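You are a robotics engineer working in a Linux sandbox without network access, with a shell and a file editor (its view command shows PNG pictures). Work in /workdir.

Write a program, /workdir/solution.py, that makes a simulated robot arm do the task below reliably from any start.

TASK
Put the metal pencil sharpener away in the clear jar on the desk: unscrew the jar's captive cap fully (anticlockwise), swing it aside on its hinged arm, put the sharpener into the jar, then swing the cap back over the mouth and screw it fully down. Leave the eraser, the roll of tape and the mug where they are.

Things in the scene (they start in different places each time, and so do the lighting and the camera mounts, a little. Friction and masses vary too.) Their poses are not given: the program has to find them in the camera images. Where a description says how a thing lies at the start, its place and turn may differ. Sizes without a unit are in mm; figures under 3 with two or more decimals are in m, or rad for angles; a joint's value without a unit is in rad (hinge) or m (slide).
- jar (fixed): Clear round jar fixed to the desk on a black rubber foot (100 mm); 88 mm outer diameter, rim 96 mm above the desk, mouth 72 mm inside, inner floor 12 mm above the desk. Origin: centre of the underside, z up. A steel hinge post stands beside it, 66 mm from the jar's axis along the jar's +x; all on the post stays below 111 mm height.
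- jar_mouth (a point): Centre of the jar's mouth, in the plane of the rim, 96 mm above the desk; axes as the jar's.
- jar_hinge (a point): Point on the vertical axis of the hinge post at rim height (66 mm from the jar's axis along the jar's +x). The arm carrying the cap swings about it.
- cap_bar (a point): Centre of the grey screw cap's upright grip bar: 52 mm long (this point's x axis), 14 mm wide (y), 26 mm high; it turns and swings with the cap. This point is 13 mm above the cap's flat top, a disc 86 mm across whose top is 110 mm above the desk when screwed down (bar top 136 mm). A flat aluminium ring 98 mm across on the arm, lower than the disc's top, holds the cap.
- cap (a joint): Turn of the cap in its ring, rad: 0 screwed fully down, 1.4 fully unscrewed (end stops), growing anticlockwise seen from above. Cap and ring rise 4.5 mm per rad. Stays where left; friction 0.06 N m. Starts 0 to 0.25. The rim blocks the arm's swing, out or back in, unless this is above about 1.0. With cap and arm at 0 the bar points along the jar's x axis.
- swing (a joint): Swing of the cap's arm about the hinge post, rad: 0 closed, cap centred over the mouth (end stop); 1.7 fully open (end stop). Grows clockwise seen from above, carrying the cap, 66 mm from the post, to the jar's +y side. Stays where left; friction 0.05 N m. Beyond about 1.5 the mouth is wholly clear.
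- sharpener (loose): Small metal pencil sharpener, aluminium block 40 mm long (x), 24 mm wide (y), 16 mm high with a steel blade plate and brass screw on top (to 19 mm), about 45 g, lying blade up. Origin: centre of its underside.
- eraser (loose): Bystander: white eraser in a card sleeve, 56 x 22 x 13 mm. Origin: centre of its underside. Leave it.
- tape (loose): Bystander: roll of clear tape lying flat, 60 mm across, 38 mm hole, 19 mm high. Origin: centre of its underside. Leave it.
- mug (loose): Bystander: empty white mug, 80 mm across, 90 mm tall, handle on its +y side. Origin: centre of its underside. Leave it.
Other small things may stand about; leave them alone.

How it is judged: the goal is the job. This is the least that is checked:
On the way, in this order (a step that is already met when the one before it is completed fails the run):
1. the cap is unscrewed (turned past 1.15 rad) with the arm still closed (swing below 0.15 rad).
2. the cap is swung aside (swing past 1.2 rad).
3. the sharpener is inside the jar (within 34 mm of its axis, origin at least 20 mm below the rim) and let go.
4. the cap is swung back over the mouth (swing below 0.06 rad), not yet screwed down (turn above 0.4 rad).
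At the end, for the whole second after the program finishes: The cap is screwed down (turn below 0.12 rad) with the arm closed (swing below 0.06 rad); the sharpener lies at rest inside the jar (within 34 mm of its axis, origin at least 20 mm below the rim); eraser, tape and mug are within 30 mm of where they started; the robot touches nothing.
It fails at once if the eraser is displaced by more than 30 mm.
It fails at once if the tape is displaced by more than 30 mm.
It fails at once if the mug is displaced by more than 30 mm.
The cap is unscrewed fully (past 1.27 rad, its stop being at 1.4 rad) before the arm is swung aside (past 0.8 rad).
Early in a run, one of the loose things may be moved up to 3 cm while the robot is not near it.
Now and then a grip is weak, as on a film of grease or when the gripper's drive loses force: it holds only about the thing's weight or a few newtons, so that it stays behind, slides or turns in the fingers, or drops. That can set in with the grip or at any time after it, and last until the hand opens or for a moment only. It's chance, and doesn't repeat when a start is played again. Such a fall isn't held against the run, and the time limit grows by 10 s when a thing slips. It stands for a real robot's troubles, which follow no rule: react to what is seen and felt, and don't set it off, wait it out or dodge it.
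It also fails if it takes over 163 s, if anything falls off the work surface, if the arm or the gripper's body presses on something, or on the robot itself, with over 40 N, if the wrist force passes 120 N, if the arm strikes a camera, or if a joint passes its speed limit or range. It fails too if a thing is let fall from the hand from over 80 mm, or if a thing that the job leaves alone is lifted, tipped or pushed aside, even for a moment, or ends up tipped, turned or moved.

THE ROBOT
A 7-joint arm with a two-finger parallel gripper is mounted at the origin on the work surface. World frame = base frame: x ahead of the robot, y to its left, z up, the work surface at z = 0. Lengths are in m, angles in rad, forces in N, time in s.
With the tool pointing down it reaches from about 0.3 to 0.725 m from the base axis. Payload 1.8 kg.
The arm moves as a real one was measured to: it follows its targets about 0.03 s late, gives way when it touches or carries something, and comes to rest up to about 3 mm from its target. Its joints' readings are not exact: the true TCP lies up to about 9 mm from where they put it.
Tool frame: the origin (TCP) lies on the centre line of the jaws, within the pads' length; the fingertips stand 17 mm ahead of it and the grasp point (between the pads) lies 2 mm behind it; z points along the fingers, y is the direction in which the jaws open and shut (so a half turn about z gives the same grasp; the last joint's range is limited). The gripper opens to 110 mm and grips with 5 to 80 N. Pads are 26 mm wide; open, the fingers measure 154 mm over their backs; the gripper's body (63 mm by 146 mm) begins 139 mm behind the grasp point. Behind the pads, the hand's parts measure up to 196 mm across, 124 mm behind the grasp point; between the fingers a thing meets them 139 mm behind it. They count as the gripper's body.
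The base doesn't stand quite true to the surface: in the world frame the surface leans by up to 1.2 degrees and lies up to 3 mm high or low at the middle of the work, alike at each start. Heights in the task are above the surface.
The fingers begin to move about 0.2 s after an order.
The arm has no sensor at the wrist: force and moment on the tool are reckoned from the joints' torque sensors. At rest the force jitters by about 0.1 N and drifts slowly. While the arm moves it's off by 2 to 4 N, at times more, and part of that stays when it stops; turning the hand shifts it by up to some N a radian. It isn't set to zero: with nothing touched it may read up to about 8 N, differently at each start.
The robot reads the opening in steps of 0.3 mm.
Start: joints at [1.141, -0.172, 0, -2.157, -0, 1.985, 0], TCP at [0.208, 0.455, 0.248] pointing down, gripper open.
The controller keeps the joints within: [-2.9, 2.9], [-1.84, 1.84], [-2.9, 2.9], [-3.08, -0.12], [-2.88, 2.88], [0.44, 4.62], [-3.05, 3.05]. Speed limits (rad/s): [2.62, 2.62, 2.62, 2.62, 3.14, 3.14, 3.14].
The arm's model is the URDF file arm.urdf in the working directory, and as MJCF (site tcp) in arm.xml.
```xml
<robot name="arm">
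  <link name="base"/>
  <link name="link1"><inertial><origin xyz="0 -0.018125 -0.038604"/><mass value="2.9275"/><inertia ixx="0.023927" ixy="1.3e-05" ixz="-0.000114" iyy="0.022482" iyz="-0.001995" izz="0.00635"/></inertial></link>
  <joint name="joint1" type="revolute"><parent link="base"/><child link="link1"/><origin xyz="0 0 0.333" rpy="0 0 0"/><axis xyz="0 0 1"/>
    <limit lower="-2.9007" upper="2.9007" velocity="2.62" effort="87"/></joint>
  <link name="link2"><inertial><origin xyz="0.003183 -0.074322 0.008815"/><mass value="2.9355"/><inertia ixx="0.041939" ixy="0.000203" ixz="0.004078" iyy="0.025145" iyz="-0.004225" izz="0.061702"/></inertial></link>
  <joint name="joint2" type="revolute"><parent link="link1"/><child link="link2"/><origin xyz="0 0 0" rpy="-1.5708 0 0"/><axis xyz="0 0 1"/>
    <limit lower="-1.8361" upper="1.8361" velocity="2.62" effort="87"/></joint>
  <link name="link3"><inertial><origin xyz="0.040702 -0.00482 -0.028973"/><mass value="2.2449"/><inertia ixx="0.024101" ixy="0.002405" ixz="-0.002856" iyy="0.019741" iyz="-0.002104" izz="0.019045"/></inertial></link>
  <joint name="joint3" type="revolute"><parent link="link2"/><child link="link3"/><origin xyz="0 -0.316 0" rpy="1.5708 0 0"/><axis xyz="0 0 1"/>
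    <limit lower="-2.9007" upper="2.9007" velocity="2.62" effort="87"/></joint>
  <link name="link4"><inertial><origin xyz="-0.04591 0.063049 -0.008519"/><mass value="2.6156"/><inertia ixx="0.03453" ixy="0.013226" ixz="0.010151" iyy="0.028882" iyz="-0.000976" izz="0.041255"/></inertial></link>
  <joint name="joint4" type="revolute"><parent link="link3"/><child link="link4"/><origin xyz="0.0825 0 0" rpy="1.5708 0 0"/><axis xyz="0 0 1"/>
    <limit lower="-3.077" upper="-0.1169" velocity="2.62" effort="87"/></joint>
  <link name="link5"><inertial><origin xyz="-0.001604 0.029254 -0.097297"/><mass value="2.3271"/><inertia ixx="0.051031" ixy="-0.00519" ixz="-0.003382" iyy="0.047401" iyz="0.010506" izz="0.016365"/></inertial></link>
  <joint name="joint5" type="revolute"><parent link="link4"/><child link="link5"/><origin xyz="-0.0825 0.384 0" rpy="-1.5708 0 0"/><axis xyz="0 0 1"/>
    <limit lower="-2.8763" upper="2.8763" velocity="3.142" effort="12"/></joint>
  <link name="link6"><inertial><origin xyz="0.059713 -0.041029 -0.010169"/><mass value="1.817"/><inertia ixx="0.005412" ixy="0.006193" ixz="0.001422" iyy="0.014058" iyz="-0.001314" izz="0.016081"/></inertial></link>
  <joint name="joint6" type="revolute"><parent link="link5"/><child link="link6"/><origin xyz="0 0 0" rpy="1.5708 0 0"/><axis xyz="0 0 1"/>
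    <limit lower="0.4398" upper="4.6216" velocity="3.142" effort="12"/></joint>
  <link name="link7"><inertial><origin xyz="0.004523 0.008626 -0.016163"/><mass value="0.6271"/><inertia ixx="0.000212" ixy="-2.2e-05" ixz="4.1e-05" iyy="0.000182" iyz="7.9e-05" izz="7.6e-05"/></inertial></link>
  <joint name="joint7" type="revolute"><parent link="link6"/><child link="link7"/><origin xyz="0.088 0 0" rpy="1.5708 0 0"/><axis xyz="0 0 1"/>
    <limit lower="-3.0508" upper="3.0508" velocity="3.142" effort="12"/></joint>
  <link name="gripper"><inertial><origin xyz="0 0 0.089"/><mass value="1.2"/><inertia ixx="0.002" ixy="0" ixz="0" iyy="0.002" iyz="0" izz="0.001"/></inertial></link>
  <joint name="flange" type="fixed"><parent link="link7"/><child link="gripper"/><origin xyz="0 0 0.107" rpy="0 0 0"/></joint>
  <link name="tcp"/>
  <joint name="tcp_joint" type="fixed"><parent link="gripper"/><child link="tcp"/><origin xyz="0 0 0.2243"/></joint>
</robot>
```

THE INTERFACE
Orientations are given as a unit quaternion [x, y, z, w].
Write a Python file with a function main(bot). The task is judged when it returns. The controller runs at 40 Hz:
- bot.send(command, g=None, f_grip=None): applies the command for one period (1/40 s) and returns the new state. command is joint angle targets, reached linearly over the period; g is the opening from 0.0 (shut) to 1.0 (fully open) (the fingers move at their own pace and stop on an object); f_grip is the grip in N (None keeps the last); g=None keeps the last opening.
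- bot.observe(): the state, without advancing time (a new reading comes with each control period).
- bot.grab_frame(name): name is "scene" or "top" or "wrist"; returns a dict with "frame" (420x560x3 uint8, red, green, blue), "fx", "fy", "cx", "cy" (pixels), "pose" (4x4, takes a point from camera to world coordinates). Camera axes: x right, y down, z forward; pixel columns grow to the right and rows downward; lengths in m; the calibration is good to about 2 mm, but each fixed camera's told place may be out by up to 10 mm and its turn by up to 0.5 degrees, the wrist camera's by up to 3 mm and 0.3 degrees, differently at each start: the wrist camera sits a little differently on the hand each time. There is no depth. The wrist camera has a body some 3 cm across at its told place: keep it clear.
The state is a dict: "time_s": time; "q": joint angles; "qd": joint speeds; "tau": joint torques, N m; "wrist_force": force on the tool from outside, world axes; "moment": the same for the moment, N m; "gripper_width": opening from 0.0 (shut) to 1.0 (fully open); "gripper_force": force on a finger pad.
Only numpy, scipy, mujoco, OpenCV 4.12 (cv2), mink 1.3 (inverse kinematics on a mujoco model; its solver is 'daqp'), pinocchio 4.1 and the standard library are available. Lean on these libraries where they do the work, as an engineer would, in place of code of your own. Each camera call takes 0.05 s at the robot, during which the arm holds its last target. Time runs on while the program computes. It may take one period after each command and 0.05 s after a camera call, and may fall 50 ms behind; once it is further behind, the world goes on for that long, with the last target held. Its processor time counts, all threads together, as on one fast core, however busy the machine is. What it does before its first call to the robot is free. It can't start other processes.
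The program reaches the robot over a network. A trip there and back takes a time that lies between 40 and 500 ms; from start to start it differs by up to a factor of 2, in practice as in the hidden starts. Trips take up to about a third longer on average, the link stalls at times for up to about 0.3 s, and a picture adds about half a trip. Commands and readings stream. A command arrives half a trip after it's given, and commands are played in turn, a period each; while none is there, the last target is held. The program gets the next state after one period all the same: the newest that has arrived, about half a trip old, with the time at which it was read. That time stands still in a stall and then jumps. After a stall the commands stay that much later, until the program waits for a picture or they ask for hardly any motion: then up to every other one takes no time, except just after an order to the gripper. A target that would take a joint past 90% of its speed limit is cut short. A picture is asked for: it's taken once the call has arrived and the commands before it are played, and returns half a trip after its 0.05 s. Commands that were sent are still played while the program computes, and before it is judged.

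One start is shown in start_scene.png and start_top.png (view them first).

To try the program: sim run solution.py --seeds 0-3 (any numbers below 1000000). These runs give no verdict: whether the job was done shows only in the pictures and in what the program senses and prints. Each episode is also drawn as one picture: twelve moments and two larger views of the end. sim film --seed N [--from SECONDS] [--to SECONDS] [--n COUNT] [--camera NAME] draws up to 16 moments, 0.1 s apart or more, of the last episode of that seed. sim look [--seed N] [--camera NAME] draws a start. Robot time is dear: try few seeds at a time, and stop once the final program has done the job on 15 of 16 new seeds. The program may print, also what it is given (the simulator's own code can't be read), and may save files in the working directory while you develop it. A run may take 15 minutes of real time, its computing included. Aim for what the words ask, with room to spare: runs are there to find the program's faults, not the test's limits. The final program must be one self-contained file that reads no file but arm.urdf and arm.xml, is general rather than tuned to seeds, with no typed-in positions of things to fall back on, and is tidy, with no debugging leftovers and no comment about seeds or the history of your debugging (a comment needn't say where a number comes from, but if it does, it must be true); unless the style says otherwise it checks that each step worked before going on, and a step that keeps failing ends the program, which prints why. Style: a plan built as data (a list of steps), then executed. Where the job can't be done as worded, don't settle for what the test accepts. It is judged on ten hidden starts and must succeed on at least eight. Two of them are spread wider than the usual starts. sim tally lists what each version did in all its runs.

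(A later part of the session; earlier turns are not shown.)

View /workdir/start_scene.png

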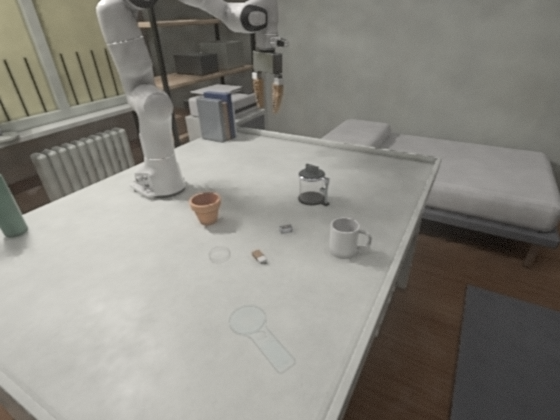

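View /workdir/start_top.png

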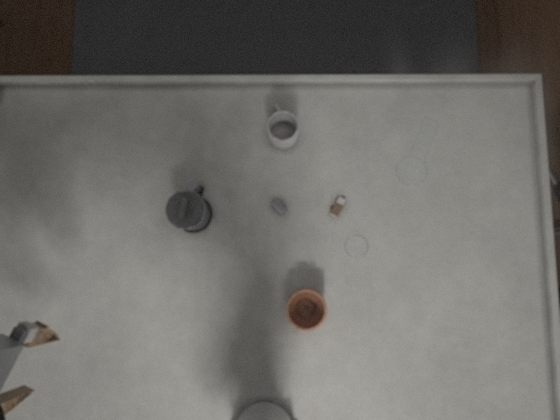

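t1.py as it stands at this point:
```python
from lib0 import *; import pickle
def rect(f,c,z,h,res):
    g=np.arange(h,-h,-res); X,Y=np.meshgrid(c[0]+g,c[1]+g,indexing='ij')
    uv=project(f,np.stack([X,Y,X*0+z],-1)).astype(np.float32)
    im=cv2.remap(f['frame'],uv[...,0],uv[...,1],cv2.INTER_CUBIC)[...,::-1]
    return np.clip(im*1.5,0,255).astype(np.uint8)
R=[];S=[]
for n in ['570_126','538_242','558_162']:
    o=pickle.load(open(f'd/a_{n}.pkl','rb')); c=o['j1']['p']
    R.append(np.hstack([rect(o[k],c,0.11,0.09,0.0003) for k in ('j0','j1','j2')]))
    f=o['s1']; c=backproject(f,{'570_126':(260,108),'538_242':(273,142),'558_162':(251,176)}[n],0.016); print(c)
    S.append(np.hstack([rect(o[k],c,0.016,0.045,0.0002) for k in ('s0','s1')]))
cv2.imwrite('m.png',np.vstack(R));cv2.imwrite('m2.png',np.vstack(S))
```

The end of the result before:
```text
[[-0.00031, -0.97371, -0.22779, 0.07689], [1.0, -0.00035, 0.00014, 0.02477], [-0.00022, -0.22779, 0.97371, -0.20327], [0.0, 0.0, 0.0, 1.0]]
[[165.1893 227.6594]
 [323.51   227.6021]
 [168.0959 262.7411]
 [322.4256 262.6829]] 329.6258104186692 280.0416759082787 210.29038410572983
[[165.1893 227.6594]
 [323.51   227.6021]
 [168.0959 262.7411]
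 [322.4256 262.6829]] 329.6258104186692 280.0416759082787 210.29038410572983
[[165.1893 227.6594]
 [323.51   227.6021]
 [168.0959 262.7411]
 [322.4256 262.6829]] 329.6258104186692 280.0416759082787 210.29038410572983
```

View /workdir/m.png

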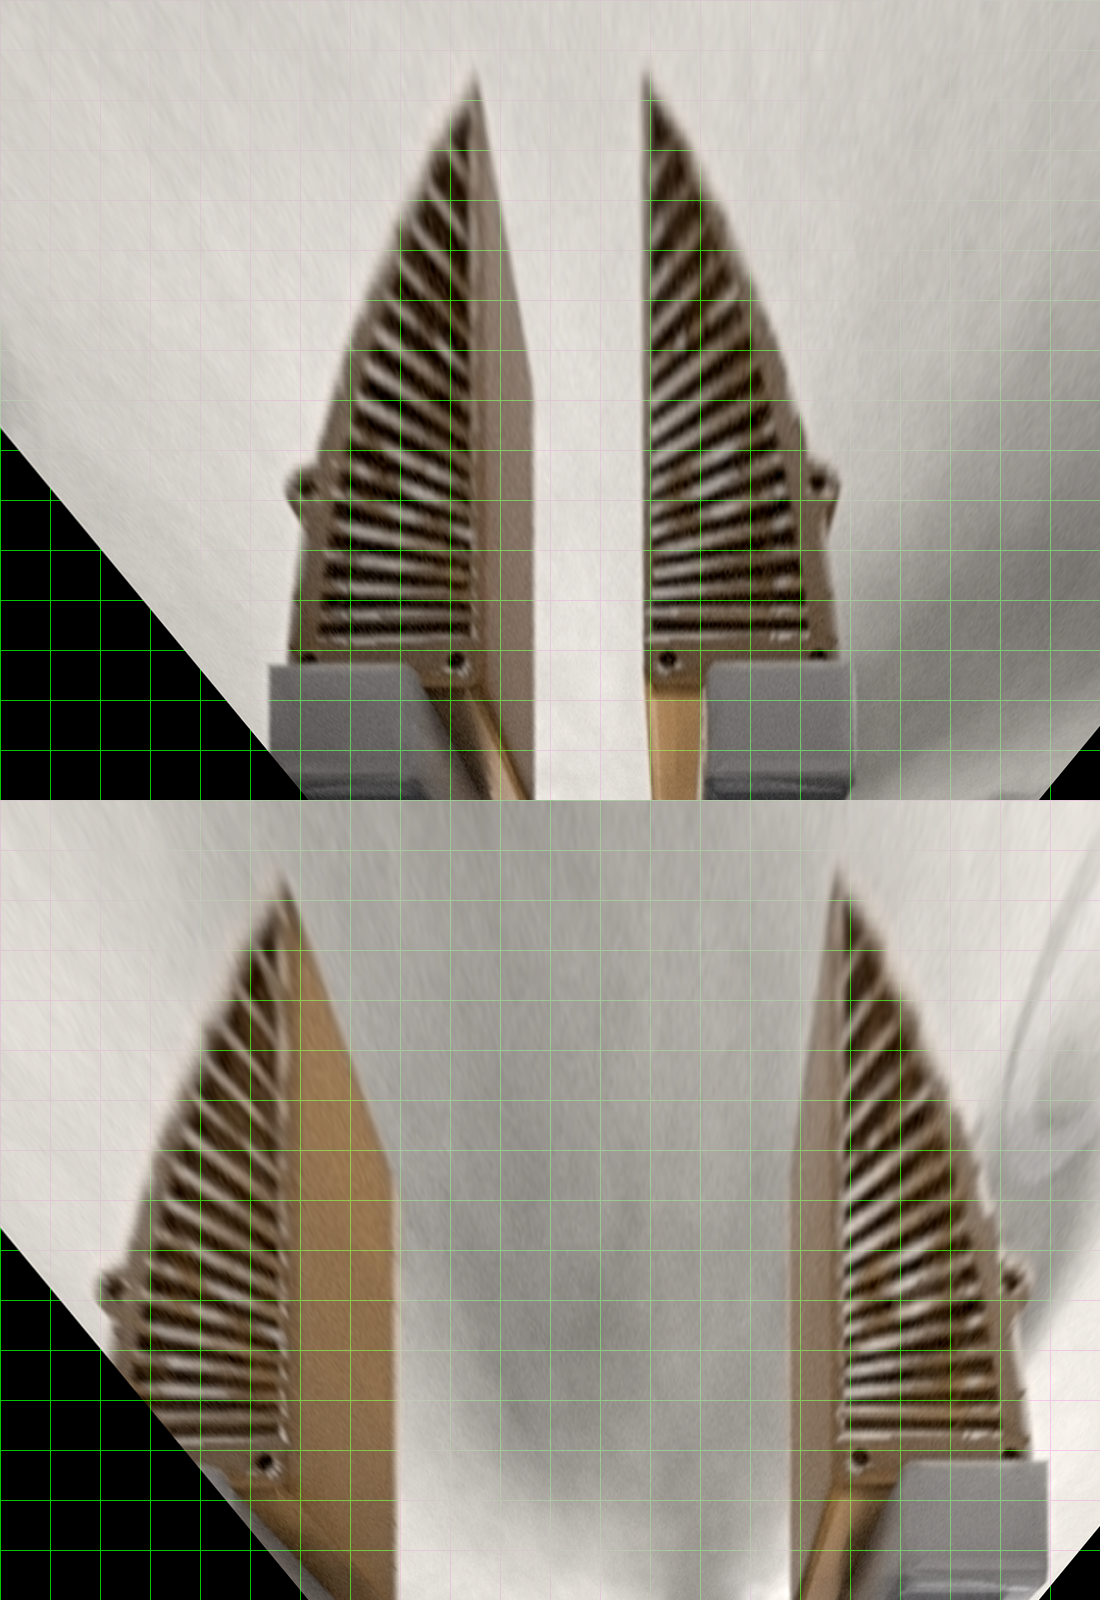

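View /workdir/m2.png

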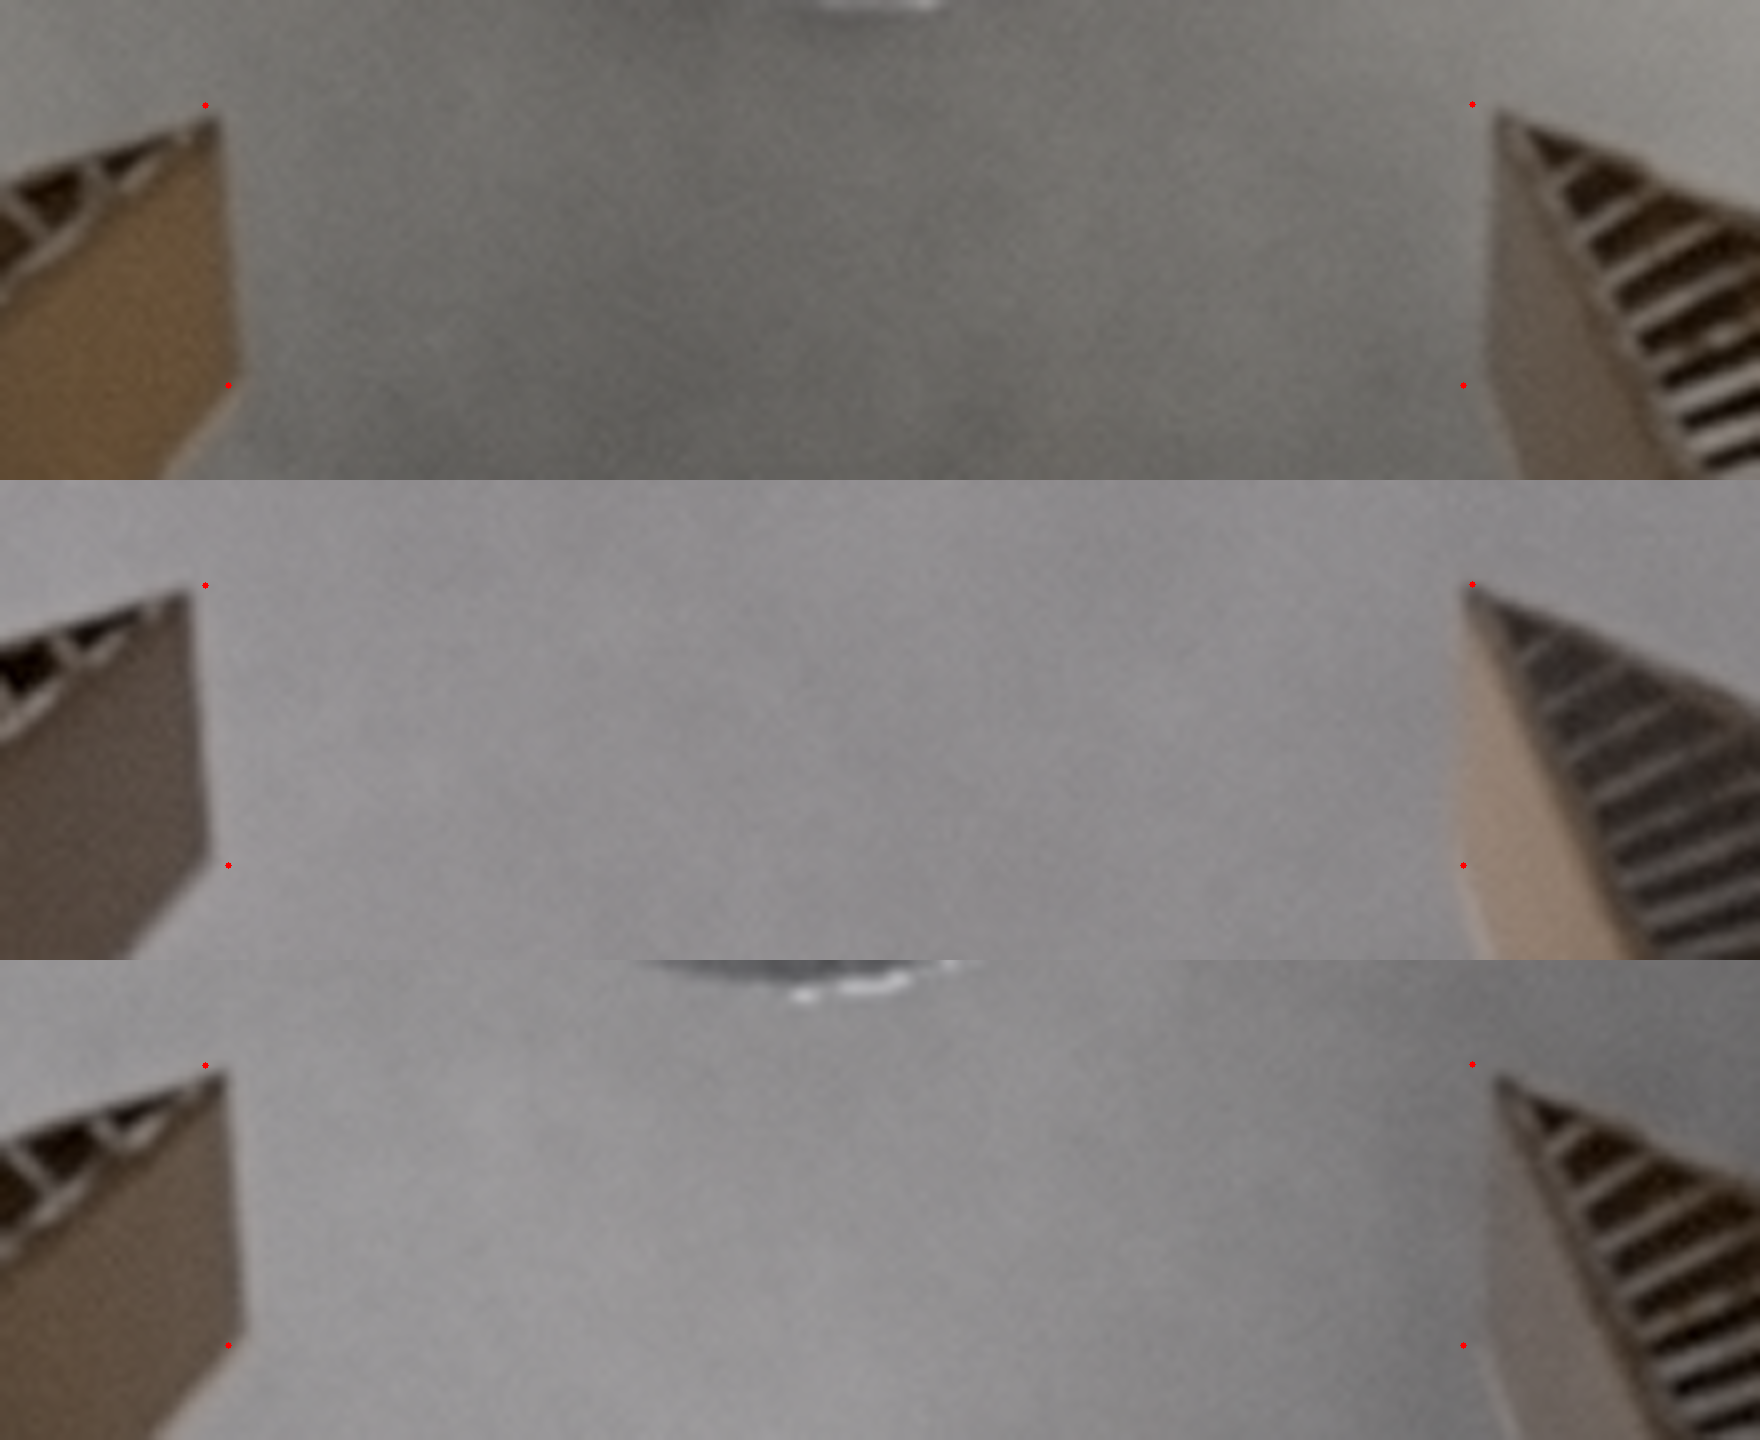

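```bash
cd /workdir; cat > v_head.py <<'E'
"""Put the pencil sharpener away in the screw-cap jar.

The job is the list PLAN at the end of this file. Each step acts, then checks
its result; a failed step is tried again, and one that keeps failing ends the
program with the reason printed.

Things are found by fitting their known edges to the pictures. A pose is
(x, y, z, yaw) in the base frame; the hand always points down.
"""
from collections import namedtuple

import cv2
import mink
import mujoco
import numpy as np
from scipy import ndimage, optimize

PERIOD = 1 / 40

# Hand. A finger is a wedge: its thickness against the distance from its tip.
FULL_OPENING = 0.110
TIP_AHEAD = 0.017
PAD_HALF_WIDTH = 0.013
FINGER_STATIONS = np.array([0, 17, 27, 37, 47, 57, 67, 77, 83, 117, 125]) / 1000
FINGER_THICKNESS = np.array([1, 10, 15, 19.5, 23.5, 27, 30, 33, 39, 39, 43]) / 1000

# Jar. Heights are above the desk, with the cap screwed down.
HINGE_RADIUS = 0.066
MOUTH_RADIUS = 0.036
RIM_HEIGHT = 0.096
FLOOR_HEIGHT = 0.012
RING_RADIUS = 0.049
RING_HEIGHT = 0.105
CAP_HEIGHT = 0.110
BAR_HEIGHT = 0.136
BAR_LENGTH, BAR_WIDTH = 0.052, 0.014
CAP_STOP, SWING_STOP = 1.4, 1.7
CAP_PITCH = 0.0045

# Loose things.
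SHARPENER = (0.040, 0.024, 0.016)
SCREW_OFFSET, SCREW_HEIGHT = 0.0035, 0.019
ERASER = (0.056, 0.022, 0.013)
MUG_RADIUS, MUG_HEIGHT = 0.040, 0.090
TAPE_RADIUS, TAPE_HEIGHT = 0.030, 0.019


class StepFailed(Exception):
    """A step did not have the result it should."""


def wrap(angle, period=2 * np.pi):
    return (angle + period / 2) % period - period / 2


def heading(yaw):
    return np.array([np.cos(yaw), np.sin(yaw)])


def finger_thickness(distance_from_tip):
    return np.interp(distance_from_tip, FINGER_STATIONS, FINGER_THICKNESS)


def grid(*axes):
    """All combinations of the given values, one combination to a row."""
    return np.stack(np.meshgrid(*axes, indexing="ij"), -1).reshape(-1, len(axes))


def span(centre, reach, step):
    count = round(reach / step)
    return centre + step * np.arange(-count, count + 1)


# ---------------------------------------------------------------- edge models
# An outline is an array (pieces, points, xyz) of short pieces of a thing's edges.

def pieces(points, count):
    """Resample a polyline into `count` pieces of six points."""
    points = np.asarray(points, float)
    along = np.r_[0, np.cumsum(np.linalg.norm(np.diff(points, axis=0), axis=1))]
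    at = (np.arange(6 * count) + 0.5) / (6 * count) * along[-1]
    return np.stack([np.interp(at, along, c) for c in points.T], -1).reshape(count, 6, 3)


def arc(radius, z, count, x=0.0, start=0.0, end=2 * np.pi):
    a = np.linspace(start, end, 90)
    return pieces(np.c_[x + radius * np.cos(a), radius * np.sin(a), np.full_like(a, z)], count)


def rectangle(length, width, z, along=3, across=2):
    c = [(sx * length / 2, sy * width / 2, z) for sx, sy in ((-1, -1), (1, -1), (1, 1), (-1, 1))]
    return np.concatenate([pieces([c[i], c[(i + 1) % 4]], across if i % 2 else along) for i in range(4)])


def fingertip_outline(opening):
    """Silhouette of the fingers' ends from the wrist camera, in the tool frame."""
    parts = []
    for side in (-1, 1):
        y, x = side * opening / 2, PAD_HALF_WIDTH
        back = [(x, y + side * t, TIP_AHEAD - d) for d, t in zip(FINGER_STATIONS[:5], FINGER_THICKNESS)]
        parts += [pieces([(x, y, TIP_AHEAD), (-x, y, TIP_AHEAD)], 3),
                  pieces([(-x, y, TIP_AHEAD), (-x, y, TIP_AHEAD - 0.045)], 3), pieces(back, 3)]
    return np.concatenate(parts)


RING_OUTLINE = arc(RING_RADIUS, RING_HEIGHT, 28, start=0.25, end=2 * np.pi - 0.25)
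BAR_OUTLINE = rectangle(BAR_LENGTH, BAR_WIDTH, BAR_HEIGHT, 4, 1)
LINK_OUTLINE = np.concatenate(
    [pieces([(0.051, y, 0.106), (HINGE_RADIUS, y, 0.106)], 2) for y in (-0.009, 0.009)]
    + [arc(0.0095, 0.106, 3, HINGE_RADIUS, -np.pi / 2, np.pi / 2)])


class View:
    """One picture with its camera."""

    def __init__(self, shot, pose=None):
        self.rgb = shot["frame"]
        self.pose = np.array(shot["pose"] if pose is None else pose)
        self.focal = np.array([shot["fx"], shot["fy"]])
        self.centre = np.array([shot["cx"], shot["cy"]])
        self.log = np.log(self.rgb.astype(np.float32) + 8)
        smooth = cv2.GaussianBlur(self.log, (0, 0), 0.7)
        self.slopes = [cv2.Sobel(smooth, -1, *order, scale=1 / 8) for order in ((1, 0), (0, 1))]
        self.clear = np.ones(self.rgb.shape[:2], np.float32)

    def hide(self, polygons):
        """Ignore the parts of the picture covered by these convex bodies (corner points)."""
        for corners in polygons:
            hull = cv2.convexHull(self.project(corners).round().astype(np.int32))
            cv2.fillConvexPoly(self.clear, hull, 0)
        self.slopes = [s * self.clear[..., None] for s in self.slopes]

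    def project(self, points):
        local = (np.asarray(points) - self.pose[:3, 3]) @ self.pose[:3, :3]
        return (local[..., :2] / local[..., 2:] * self.focal + self.centre).astype(np.float32)

    def on_plane(self, pixel, z):
        ray = self.pose[:3, :3] @ np.r_[(np.asarray(pixel) - self.centre) / self.focal, 1]
        return self.pose[:3, 3] + ray * (z - self.pose[2, 3]) / ray[2]

    @staticmethod
    def sample(image, pixels, border=cv2.BORDER_CONSTANT):
        flat = pixels.reshape(len(pixels), -1, 2)
        values = cv2.remap(image, flat, None, cv2.INTER_LINEAR, borderMode=border)
        return values.reshape(pixels.shape[:-1] + image.shape[2:])

    def edge_strength(self, points):
        """Contrast across each piece of outline; points is (poses, pieces, points, xyz)."""
        pixels = self.project(points)
        along = pixels[:, :, -1] - pixels[:, :, 0]
        along /= np.linalg.norm(along, axis=-1, keepdims=True) + 1e-6
        du, dv = (self.sample(s, pixels).mean(2) for s in self.slopes)
        across = du * along[..., 1:] - dv * along[..., :1]
        return np.log1p(np.sqrt((across ** 2).mean(-1)) / 0.012)


def place(outline, poses):
    """The outline's points at each of the poses."""
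    x, y, z, yaw = (c[:, None, None] for c in np.atleast_2d(poses).T.astype(np.float32))
    u, v, w = np.moveaxis(outline.astype(np.float32), -1, 0)
    c, s = np.cos(yaw), np.sin(yaw)
    return np.stack([x + c * u - s * v, y + s * u + c * v, z + w], -1)


def match(views, outline, poses):
    """How well the outline shows in the views at each pose: about 0.2 on bare desk, over 1 for a clear edge."""
    points = place(outline, poses)
    return np.mean([view.edge_strength(points).mean(-1) for view in views], axis=0)


def polish(score, start, steps):
    """Local maximum of score(rows of parameters); a parameter whose step is 0 is kept."""
    start, moves = np.array(start, float), np.diag(steps)[np.nonzero(steps)]
    simplex = np.vstack([np.zeros(len(moves)), np.eye(len(moves))])
    result = optimize.minimize(
        lambda u: -score((start + u @ moves)[None])[0], simplex[0], method="Nelder-Mead",
        options=dict(initial_simplex=simplex, xatol=0.05, fatol=1e-3, maxfev=250))
    return start + result.x @ moves, -result.fun


def best_of(score, candidates):
    return candidates[np.argmax(score(candidates))]


def wrist_camera_shift(view):
    """True minus told place of the wrist camera in the tool frame, from the open fingers' tips.

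    The view's pose must be the camera's told pose in the tool frame.
    """
    outline = fingertip_outline(FULL_OPENING)
    score = lambda poses: match([view], outline, poses)
    start = best_of(score, grid(span(0, 0.005, 0.0007), span(0, 0.005, 0.0007), span(0, 0.003, 0.0015), [0]))
    pose, quality = polish(score, start, [0.0005, 0.0005, 0.001, 0])
    return -pose[:3], quality
E
cat > t3.py <<'E'
from v_head import *; import pickle,time
np.set_printoptions(precision=4,suppress=True,linewidth=150)
D=[pickle.load(open(f'd/a_{n}.pkl','rb')) for n in ['570_126','538_242','558_162']]
M=np.linalg.inv(D[0]['w0']['T'])@D[0]['w0']['pose']
def draw(v,P,c,z=4,h=90):
    u=v.project(c).astype(int); x0,y0=u-h
    im=cv2.warpAffine(v.rgb[...,::-1],np.array([[z,0,-x0*z],[0,z,-y0*z]],float),(2*h*z,2*h*z),flags=cv2.INTER_CUBIC)
    im=np.clip(im*1.4,0,255).astype(np.uint8)
    for p in v.project(P.reshape(-1,3)): cv2.circle(im,tuple(((p-(x0,y0))*z).round().astype(int).tolist()),1,(0,0,255),-1)
    return im
R=[]
for o in D:
    S=[]
    for k in ('w0','j0','j1','j2','s0','s1'):
        t=time.time(); s,q=wrist_camera_shift(View(o[k],M)); print(k,s*1000,q,time.time()-t); S.append(s)
    s=np.median(S,0); M2=M.copy(); M2[:3,3]+=s
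    V=[View(o[k],o[k]['pose']@np.linalg.inv(M)@M2) for k in ('j0','j1','j2')]
    c=o['j1']['p']
    full=arc(RING_RADIUS,RING_HEIGHT,28)
    for vs in ([V[0]],[V[1]],[V[2]],V[:2],V):
        sc=lambda p: match(vs,full,p)
        t=time.time()
        p=best_of(sc,grid(span(c[0],.024,.0015),span(c[1],.024,.0015),span(0,.008,.008),[0]))
        p,q=polish(sc,p,[.001,.001,.003,0])
        Y=grid(p[:1],p[1:2],p[2:3],span(0,np.pi,.02))
        b,qb=polish(lambda p:match(vs,BAR_OUTLINE,p),best_of(lambda p:match(vs,BAR_OUTLINE,p),Y),[.0005,.0005,.002*(len(vs)>1),.02])
        l,ql=polish(lambda p:match(vs,LINK_OUTLINE,p),best_of(lambda p:match(vs,LINK_OUTLINE,p),Y),[0,0,.002*(len(vs)>1),.02])
        print(len(vs),p,round(q,2),b,round(qb,2),l,round(ql,2),round(time.time()-t,2))
    P=np.concatenate([place(full,p),place(BAR_OUTLINE,b),place(LINK_OUTLINE,l)],1)
    R.append(np.hstack([draw(v,P,p[:3]+[0.01,0,.11],z=3,h=100) for v in V]))
cv2.imwrite('m.png',np.vstack(R))
E
python t3.py
```

View /workdir/m.png

```text
w0 [-0.1535 -2.2306  4.0631] 2.4820399284362793 0.20376324653625488
j0 [-0.1875 -1.9042  3.6611] 2.309046506881714 0.1047220230102539
j1 [-0.0278 -1.8242  3.1873] 2.4250898361206055 0.10532379150390625
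j2 [-0.3224 -1.8751  3.4582] 2.20595645904541 0.11125373840332031
s0 [ 0.7114 -2.1441  2.6768] 2.431349754333496 0.11885666847229004
s1 [ 0.8005 -2.1782  2.7891] 2.3639512062072754 0.10514569282531738
1 [ 0.5683  0.1356 -0.0095  0.    ] 1.8 [ 0.5667  0.1352 -0.0095 -0.234 ] 1.99 [ 0.5683  0.1356 -0.0095 -0.4188] 1.4 0.37
1 [ 0.5668  0.135  -0.0067  0.    ] 1.97 [ 0.5651  0.1349 -0.0067  2.9196] 1.92 [ 0.5668  0.135  -0.0067 -0.4356] 2.43 0.28
1 [ 0.5679  0.1338 -0.0074  0.    ] 2.04 [ 0.5681  0.1336 -0.0074  2.479 ] 1.23 [ 0.5679  0.1338 -0.0074 -0.035 ] 1.61 0.34
2 [ 0.5669  0.1368 -0.0086  0.    ] 1.81 [ 0.5644  0.1349 -0.0005  2.9094] 2.21 [ 0.5669  0.1368 -0.0013 -0.4729] 1.78 0.66
3 [ 0.5678  0.1348 -0.0056  0.    ] 1.84 [ 0.5653  0.1343  0.0034 -0.2301] 1.97 [ 0.5678  0.1348 -0.0032 -0.4477] 1.74 0.77
w0 [0.0661 0.9211 2.2614] 2.229300022125244 0.07871150970458984
j0 [-0.7485  0.2429  4.383 ] 2.3146352767944336 0.0826723575592041
j1 [-0.7543  0.3308  3.9128] 2.432642698287964 0.07497882843017578
j2 [0.5264 1.16   1.9268] 2.4062395095825195 0.07585835456848145
s0 [0.2721 1.2421 1.6113] 2.589266777038574 0.06112933158874512
s1 [0.0751 1.1958 1.5554] 2.4100797176361084 0.0673375129699707
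1 [ 0.5534  0.2527 -0.0028  0.    ] 2.26 [ 0.5537  0.2539 -0.0028  0.4099] 1.71 [ 0.5534  0.2527 -0.0028  0.3688] 1.42 0.25
1 [ 0.5531  0.2517 -0.0014  0.    ] 2.25 [ 0.5529  0.2515 -0.0014 -2.788 ] 1.42 [ 0.5531  0.2517 -0.0014  0.1494] 1.7 0.23
1 [0.5534 0.2519 0.0012 0.    ] 2.27 [ 0.5518  0.2534  0.0012 -2.6519] 1.9 [0.5534 0.2519 0.0012 0.4012] 1.85 0.23
2 [ 0.5533  0.2521 -0.0016  0.    ] 2.22 [ 0.5531  0.2528  0.0012 -2.7308] 1.6 [ 0.5533  0.2521 -0.0018  0.3784] 1.41 0.52
3 [ 0.5534  0.2518 -0.0001  0.    ] 2.22 [ 0.5518  0.2532 -0.0005  0.4802] 1.76 [ 0.5534  0.2518 -0.0004  0.3968] 1.54 0.83
w0 [ 0.3054 -2.0131  2.4649] 2.458285331726074 0.09525156021118164
j0 [ 1.0511 -1.2232  0.4299] 2.259385108947754 0.09034228324890137
j1 [ 0.2937 -1.9954  2.5944] 2.3958301544189453 0.08199834823608398
j2 [ 0.8339 -1.2275  0.527 ] 2.135174512863159 0.0898735523223877
s0 [ 0.9399 -2.0451  1.4633] 2.3755838871002197 0.08065080642700195
s1 [ 0.9323 -2.0864  1.4484] 2.3314735889434814 0.07724499702453613
1 [ 0.5527  0.1778 -0.0024  0.    ] 2.47 [ 0.5522  0.1775 -0.0024  2.9566] 1.89 [ 0.5527  0.1778 -0.0024 -0.3656] 2.13 0.25
1 [ 0.5478  0.1819 -0.0131  0.    ] 2.4 [ 0.5459  0.1816 -0.0131 -0.333 ] 1.42 [ 0.5478  0.1819 -0.0131 -0.405 ] 1.97 0.26
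1 [ 0.5527  0.1776 -0.0006  0.    ] 2.26 [ 0.5518  0.1765 -0.0006  2.9325] 1.76 [ 0.5527  0.1776 -0.0006 -0.0319] 2.05 0.26
2 [ 0.5505  0.1811 -0.0097  0.    ] 2.23 [ 0.5494  0.1793 -0.015   2.9451] 1.81 [ 0.5505  0.1811 -0.0109 -0.4043] 1.89 0.69
3 [ 0.5526  0.1779 -0.0019  0.    ] 2.26 [ 0.5526  0.177   0.0014 -0.1924] 1.75 [ 0.5526  0.1779  0.0026 -0.3732] 2.08 0.79
```

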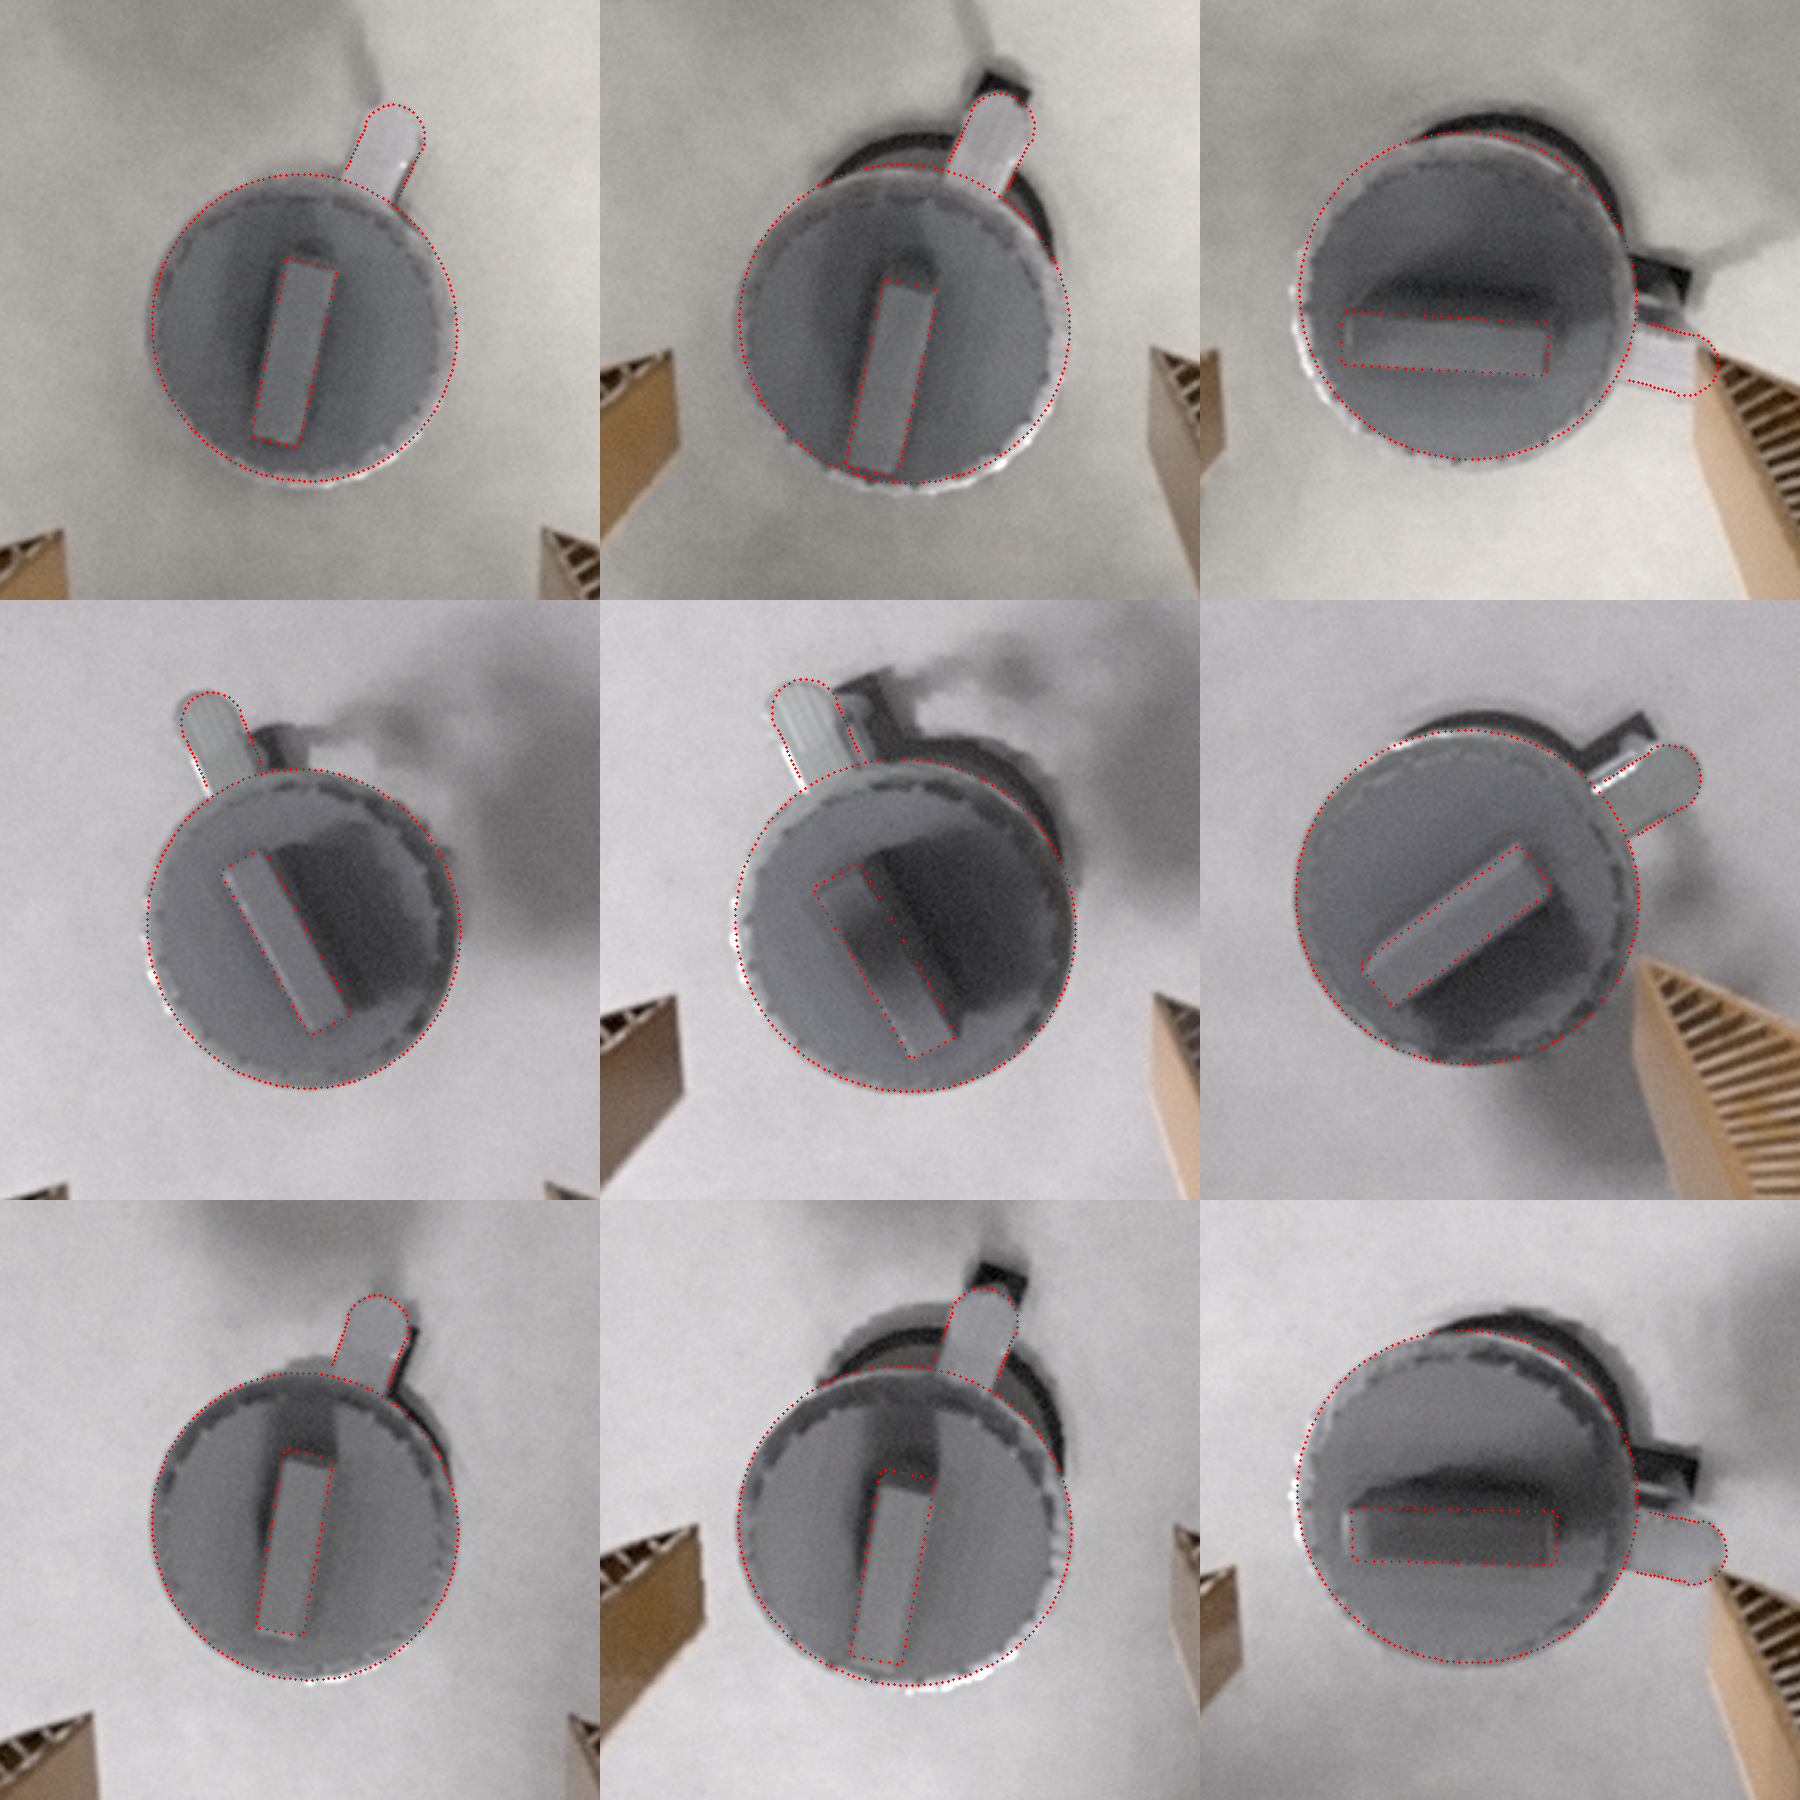

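```bash
cd /workdir; python - <<'E'
s=open('v_head.py').read()
s=s.replace("""        smooth = cv2.GaussianBlur(self.log, (0, 0), 0.7)
""","""        glint_free = cv2.morphologyEx(self.log, cv2.MORPH_OPEN, np.ones((4, 4)) if 0 else np.ones((3, 3)))
        smooth = cv2.GaussianBlur(glint_free, (0, 0), 0.7)
""").replace("np.ones((4, 4)) if 0 else ","")
s=s.replace("""        back = [(x, y + side * t, TIP_AHEAD - d) for d, t in zip(FINGER_STATIONS[:5], FINGER_THICKNESS)]
""","").replace("""TIP_AHEAD - 0.045)], 3), pieces(back, 3)]""","""TIP_AHEAD - 0.08)], 5)]""")
open('v_head.py','w').write(s)
E
python t3.py
```

```text
w0 [-1.6139 -2.2502  3.3097] 2.2292380332946777 0.13303399085998535
j0 [-1.637  -1.9307  2.3556] 2.249199867248535 0.09772062301635742
j1 [-1.4542 -1.883   2.2247] 2.3796772956848145 0.10945844650268555
j2 [-1.7863 -1.9331  2.5458] 2.146231174468994 0.0999603271484375
s0 [-1.8089 -1.705   1.7604] 2.3430416584014893 0.10288810729980469
s1 [-1.7679 -1.8154  2.5971] 2.3384151458740234 0.11168074607849121
1 [ 0.5671  0.1355 -0.0096  0.    ] 1.76 [ 0.5675  0.1347 -0.0096  2.9025] 1.82 [ 0.5671  0.1355 -0.0096 -0.4231] 1.37 0.37
1 [ 0.5647  0.1366 -0.0088  0.    ] 1.86 [ 0.5659  0.1359 -0.0088  3.0234] 1.4 [ 0.5647  0.1366 -0.0088 -0.4612] 2.21 0.35
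1 [ 0.5681  0.132  -0.0068  0.    ] 1.99 [ 0.5684  0.1319 -0.0068 -0.6604] 1.21 [ 0.5681  0.132  -0.0068 -0.0344] 1.6 0.33
2 [ 0.5656  0.1367 -0.0082  0.    ] 1.74 [ 0.5633  0.1346  0.002  -0.2275] 2.19 [ 0.5656  0.1367  0.0011 -0.4754] 1.76 0.52
3 [ 0.5668  0.1345 -0.0042  0.    ] 1.71 [ 0.566   0.1341 -0.0018 -0.2168] 1.57 [ 0.5668  0.1345 -0.0004 -0.4501] 1.69 0.77
w0 [-1.5177  0.8903  1.9585] 2.167203426361084 0.07263040542602539
j0 [-2.1351  0.2862  3.3691] 2.0845346450805664 0.07355713844299316
j1 [-2.136   0.4094  3.2015] 2.219539165496826 0.0773932933807373
j2 [-1.1679  1.2782  0.9433] 2.3219363689422607 0.07887887954711914
s0 [-0.5728  1.421   0.5563] 2.2928943634033203 0.07412385940551758
s1 [-0.5997  1.311   1.015 ] 2.237825632095337 0.09148001670837402
1 [ 0.5519  0.2526 -0.0026  0.    ] 2.23 [ 0.5503  0.254  -0.0026 -2.6577] 2.05 [ 0.5519  0.2526 -0.0026  0.3875] 1.32 0.34
1 [ 0.5458  0.2523 -0.014   0.    ] 2.25 [ 0.5459  0.2524 -0.014  -2.79  ] 1.32 [ 0.5458  0.2523 -0.014   0.1625] 1.55 0.34
1 [0.5532 0.2507 0.0018 0.    ] 2.22 [ 0.5536  0.2523  0.0018 -2.7114] 1.61 [0.5532 0.2507 0.0018 0.3944] 1.65 0.28
2 [ 0.5519  0.252  -0.0012  0.    ] 2.16 [0.5521 0.2525 0.0036 0.4093] 1.54 [ 0.5519  0.252  -0.0015  0.1292] 1.31 0.52
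3 [0.5527 0.2513 0.0015 0.    ] 2.09 [0.5512 0.2528 0.0047 0.482 ] 1.66 [0.5527 0.2513 0.0037 0.3891] 1.45 0.72
w0 [-1.3651 -1.9133  0.8193] 2.2909610271453857 0.06742429733276367
j0 [-1.9192 -2.0307  1.2489] 2.1123714447021484 0.07248210906982422
j1 [-1.8556 -1.8217  0.5396] 2.3284082412719727 0.07803726196289062
j2 [-1.7943 -2.0629  1.6588] 1.9736430644989014 0.07583928108215332
s0 [-1.574  -1.6947  0.5647] 2.205267906188965 0.07279348373413086
s1 [-1.5238 -1.7004  0.3173] 2.192232131958008 0.07685685157775879
1 [ 0.5502  0.1777 -0.0019  0.    ] 2.42 [ 0.5499  0.1773 -0.0019  2.9595] 1.84 [ 0.5502  0.1777 -0.0019 -0.3672] 2.12 0.28
1 [ 0.5448  0.1821 -0.0135  0.    ] 2.33 [ 0.5429  0.1817 -0.0135 -0.3384] 1.34 [ 0.5448  0.1821 -0.0135 -0.4062] 1.94 0.33
1 [0.5525 0.1752 0.0001 0.    ] 2.16 [0.5517 0.1741 0.0001 2.9449] 1.7 [ 0.5525  0.1752  0.0001 -0.0363] 2.05 0.26
2 [ 0.55    0.1778 -0.0023  0.    ] 2.22 [ 0.5498  0.1776 -0.0052  2.9485] 1.76 [ 0.55    0.1778  0.0021 -0.3741] 2.25 0.61
3 [0.5517 0.1766 0.0009 0.    ] 1.95 [0.5499 0.1763 0.0067 2.9472] 1.68 [ 0.5517  0.1766  0.0073 -0.3716] 2.03 0.96
```

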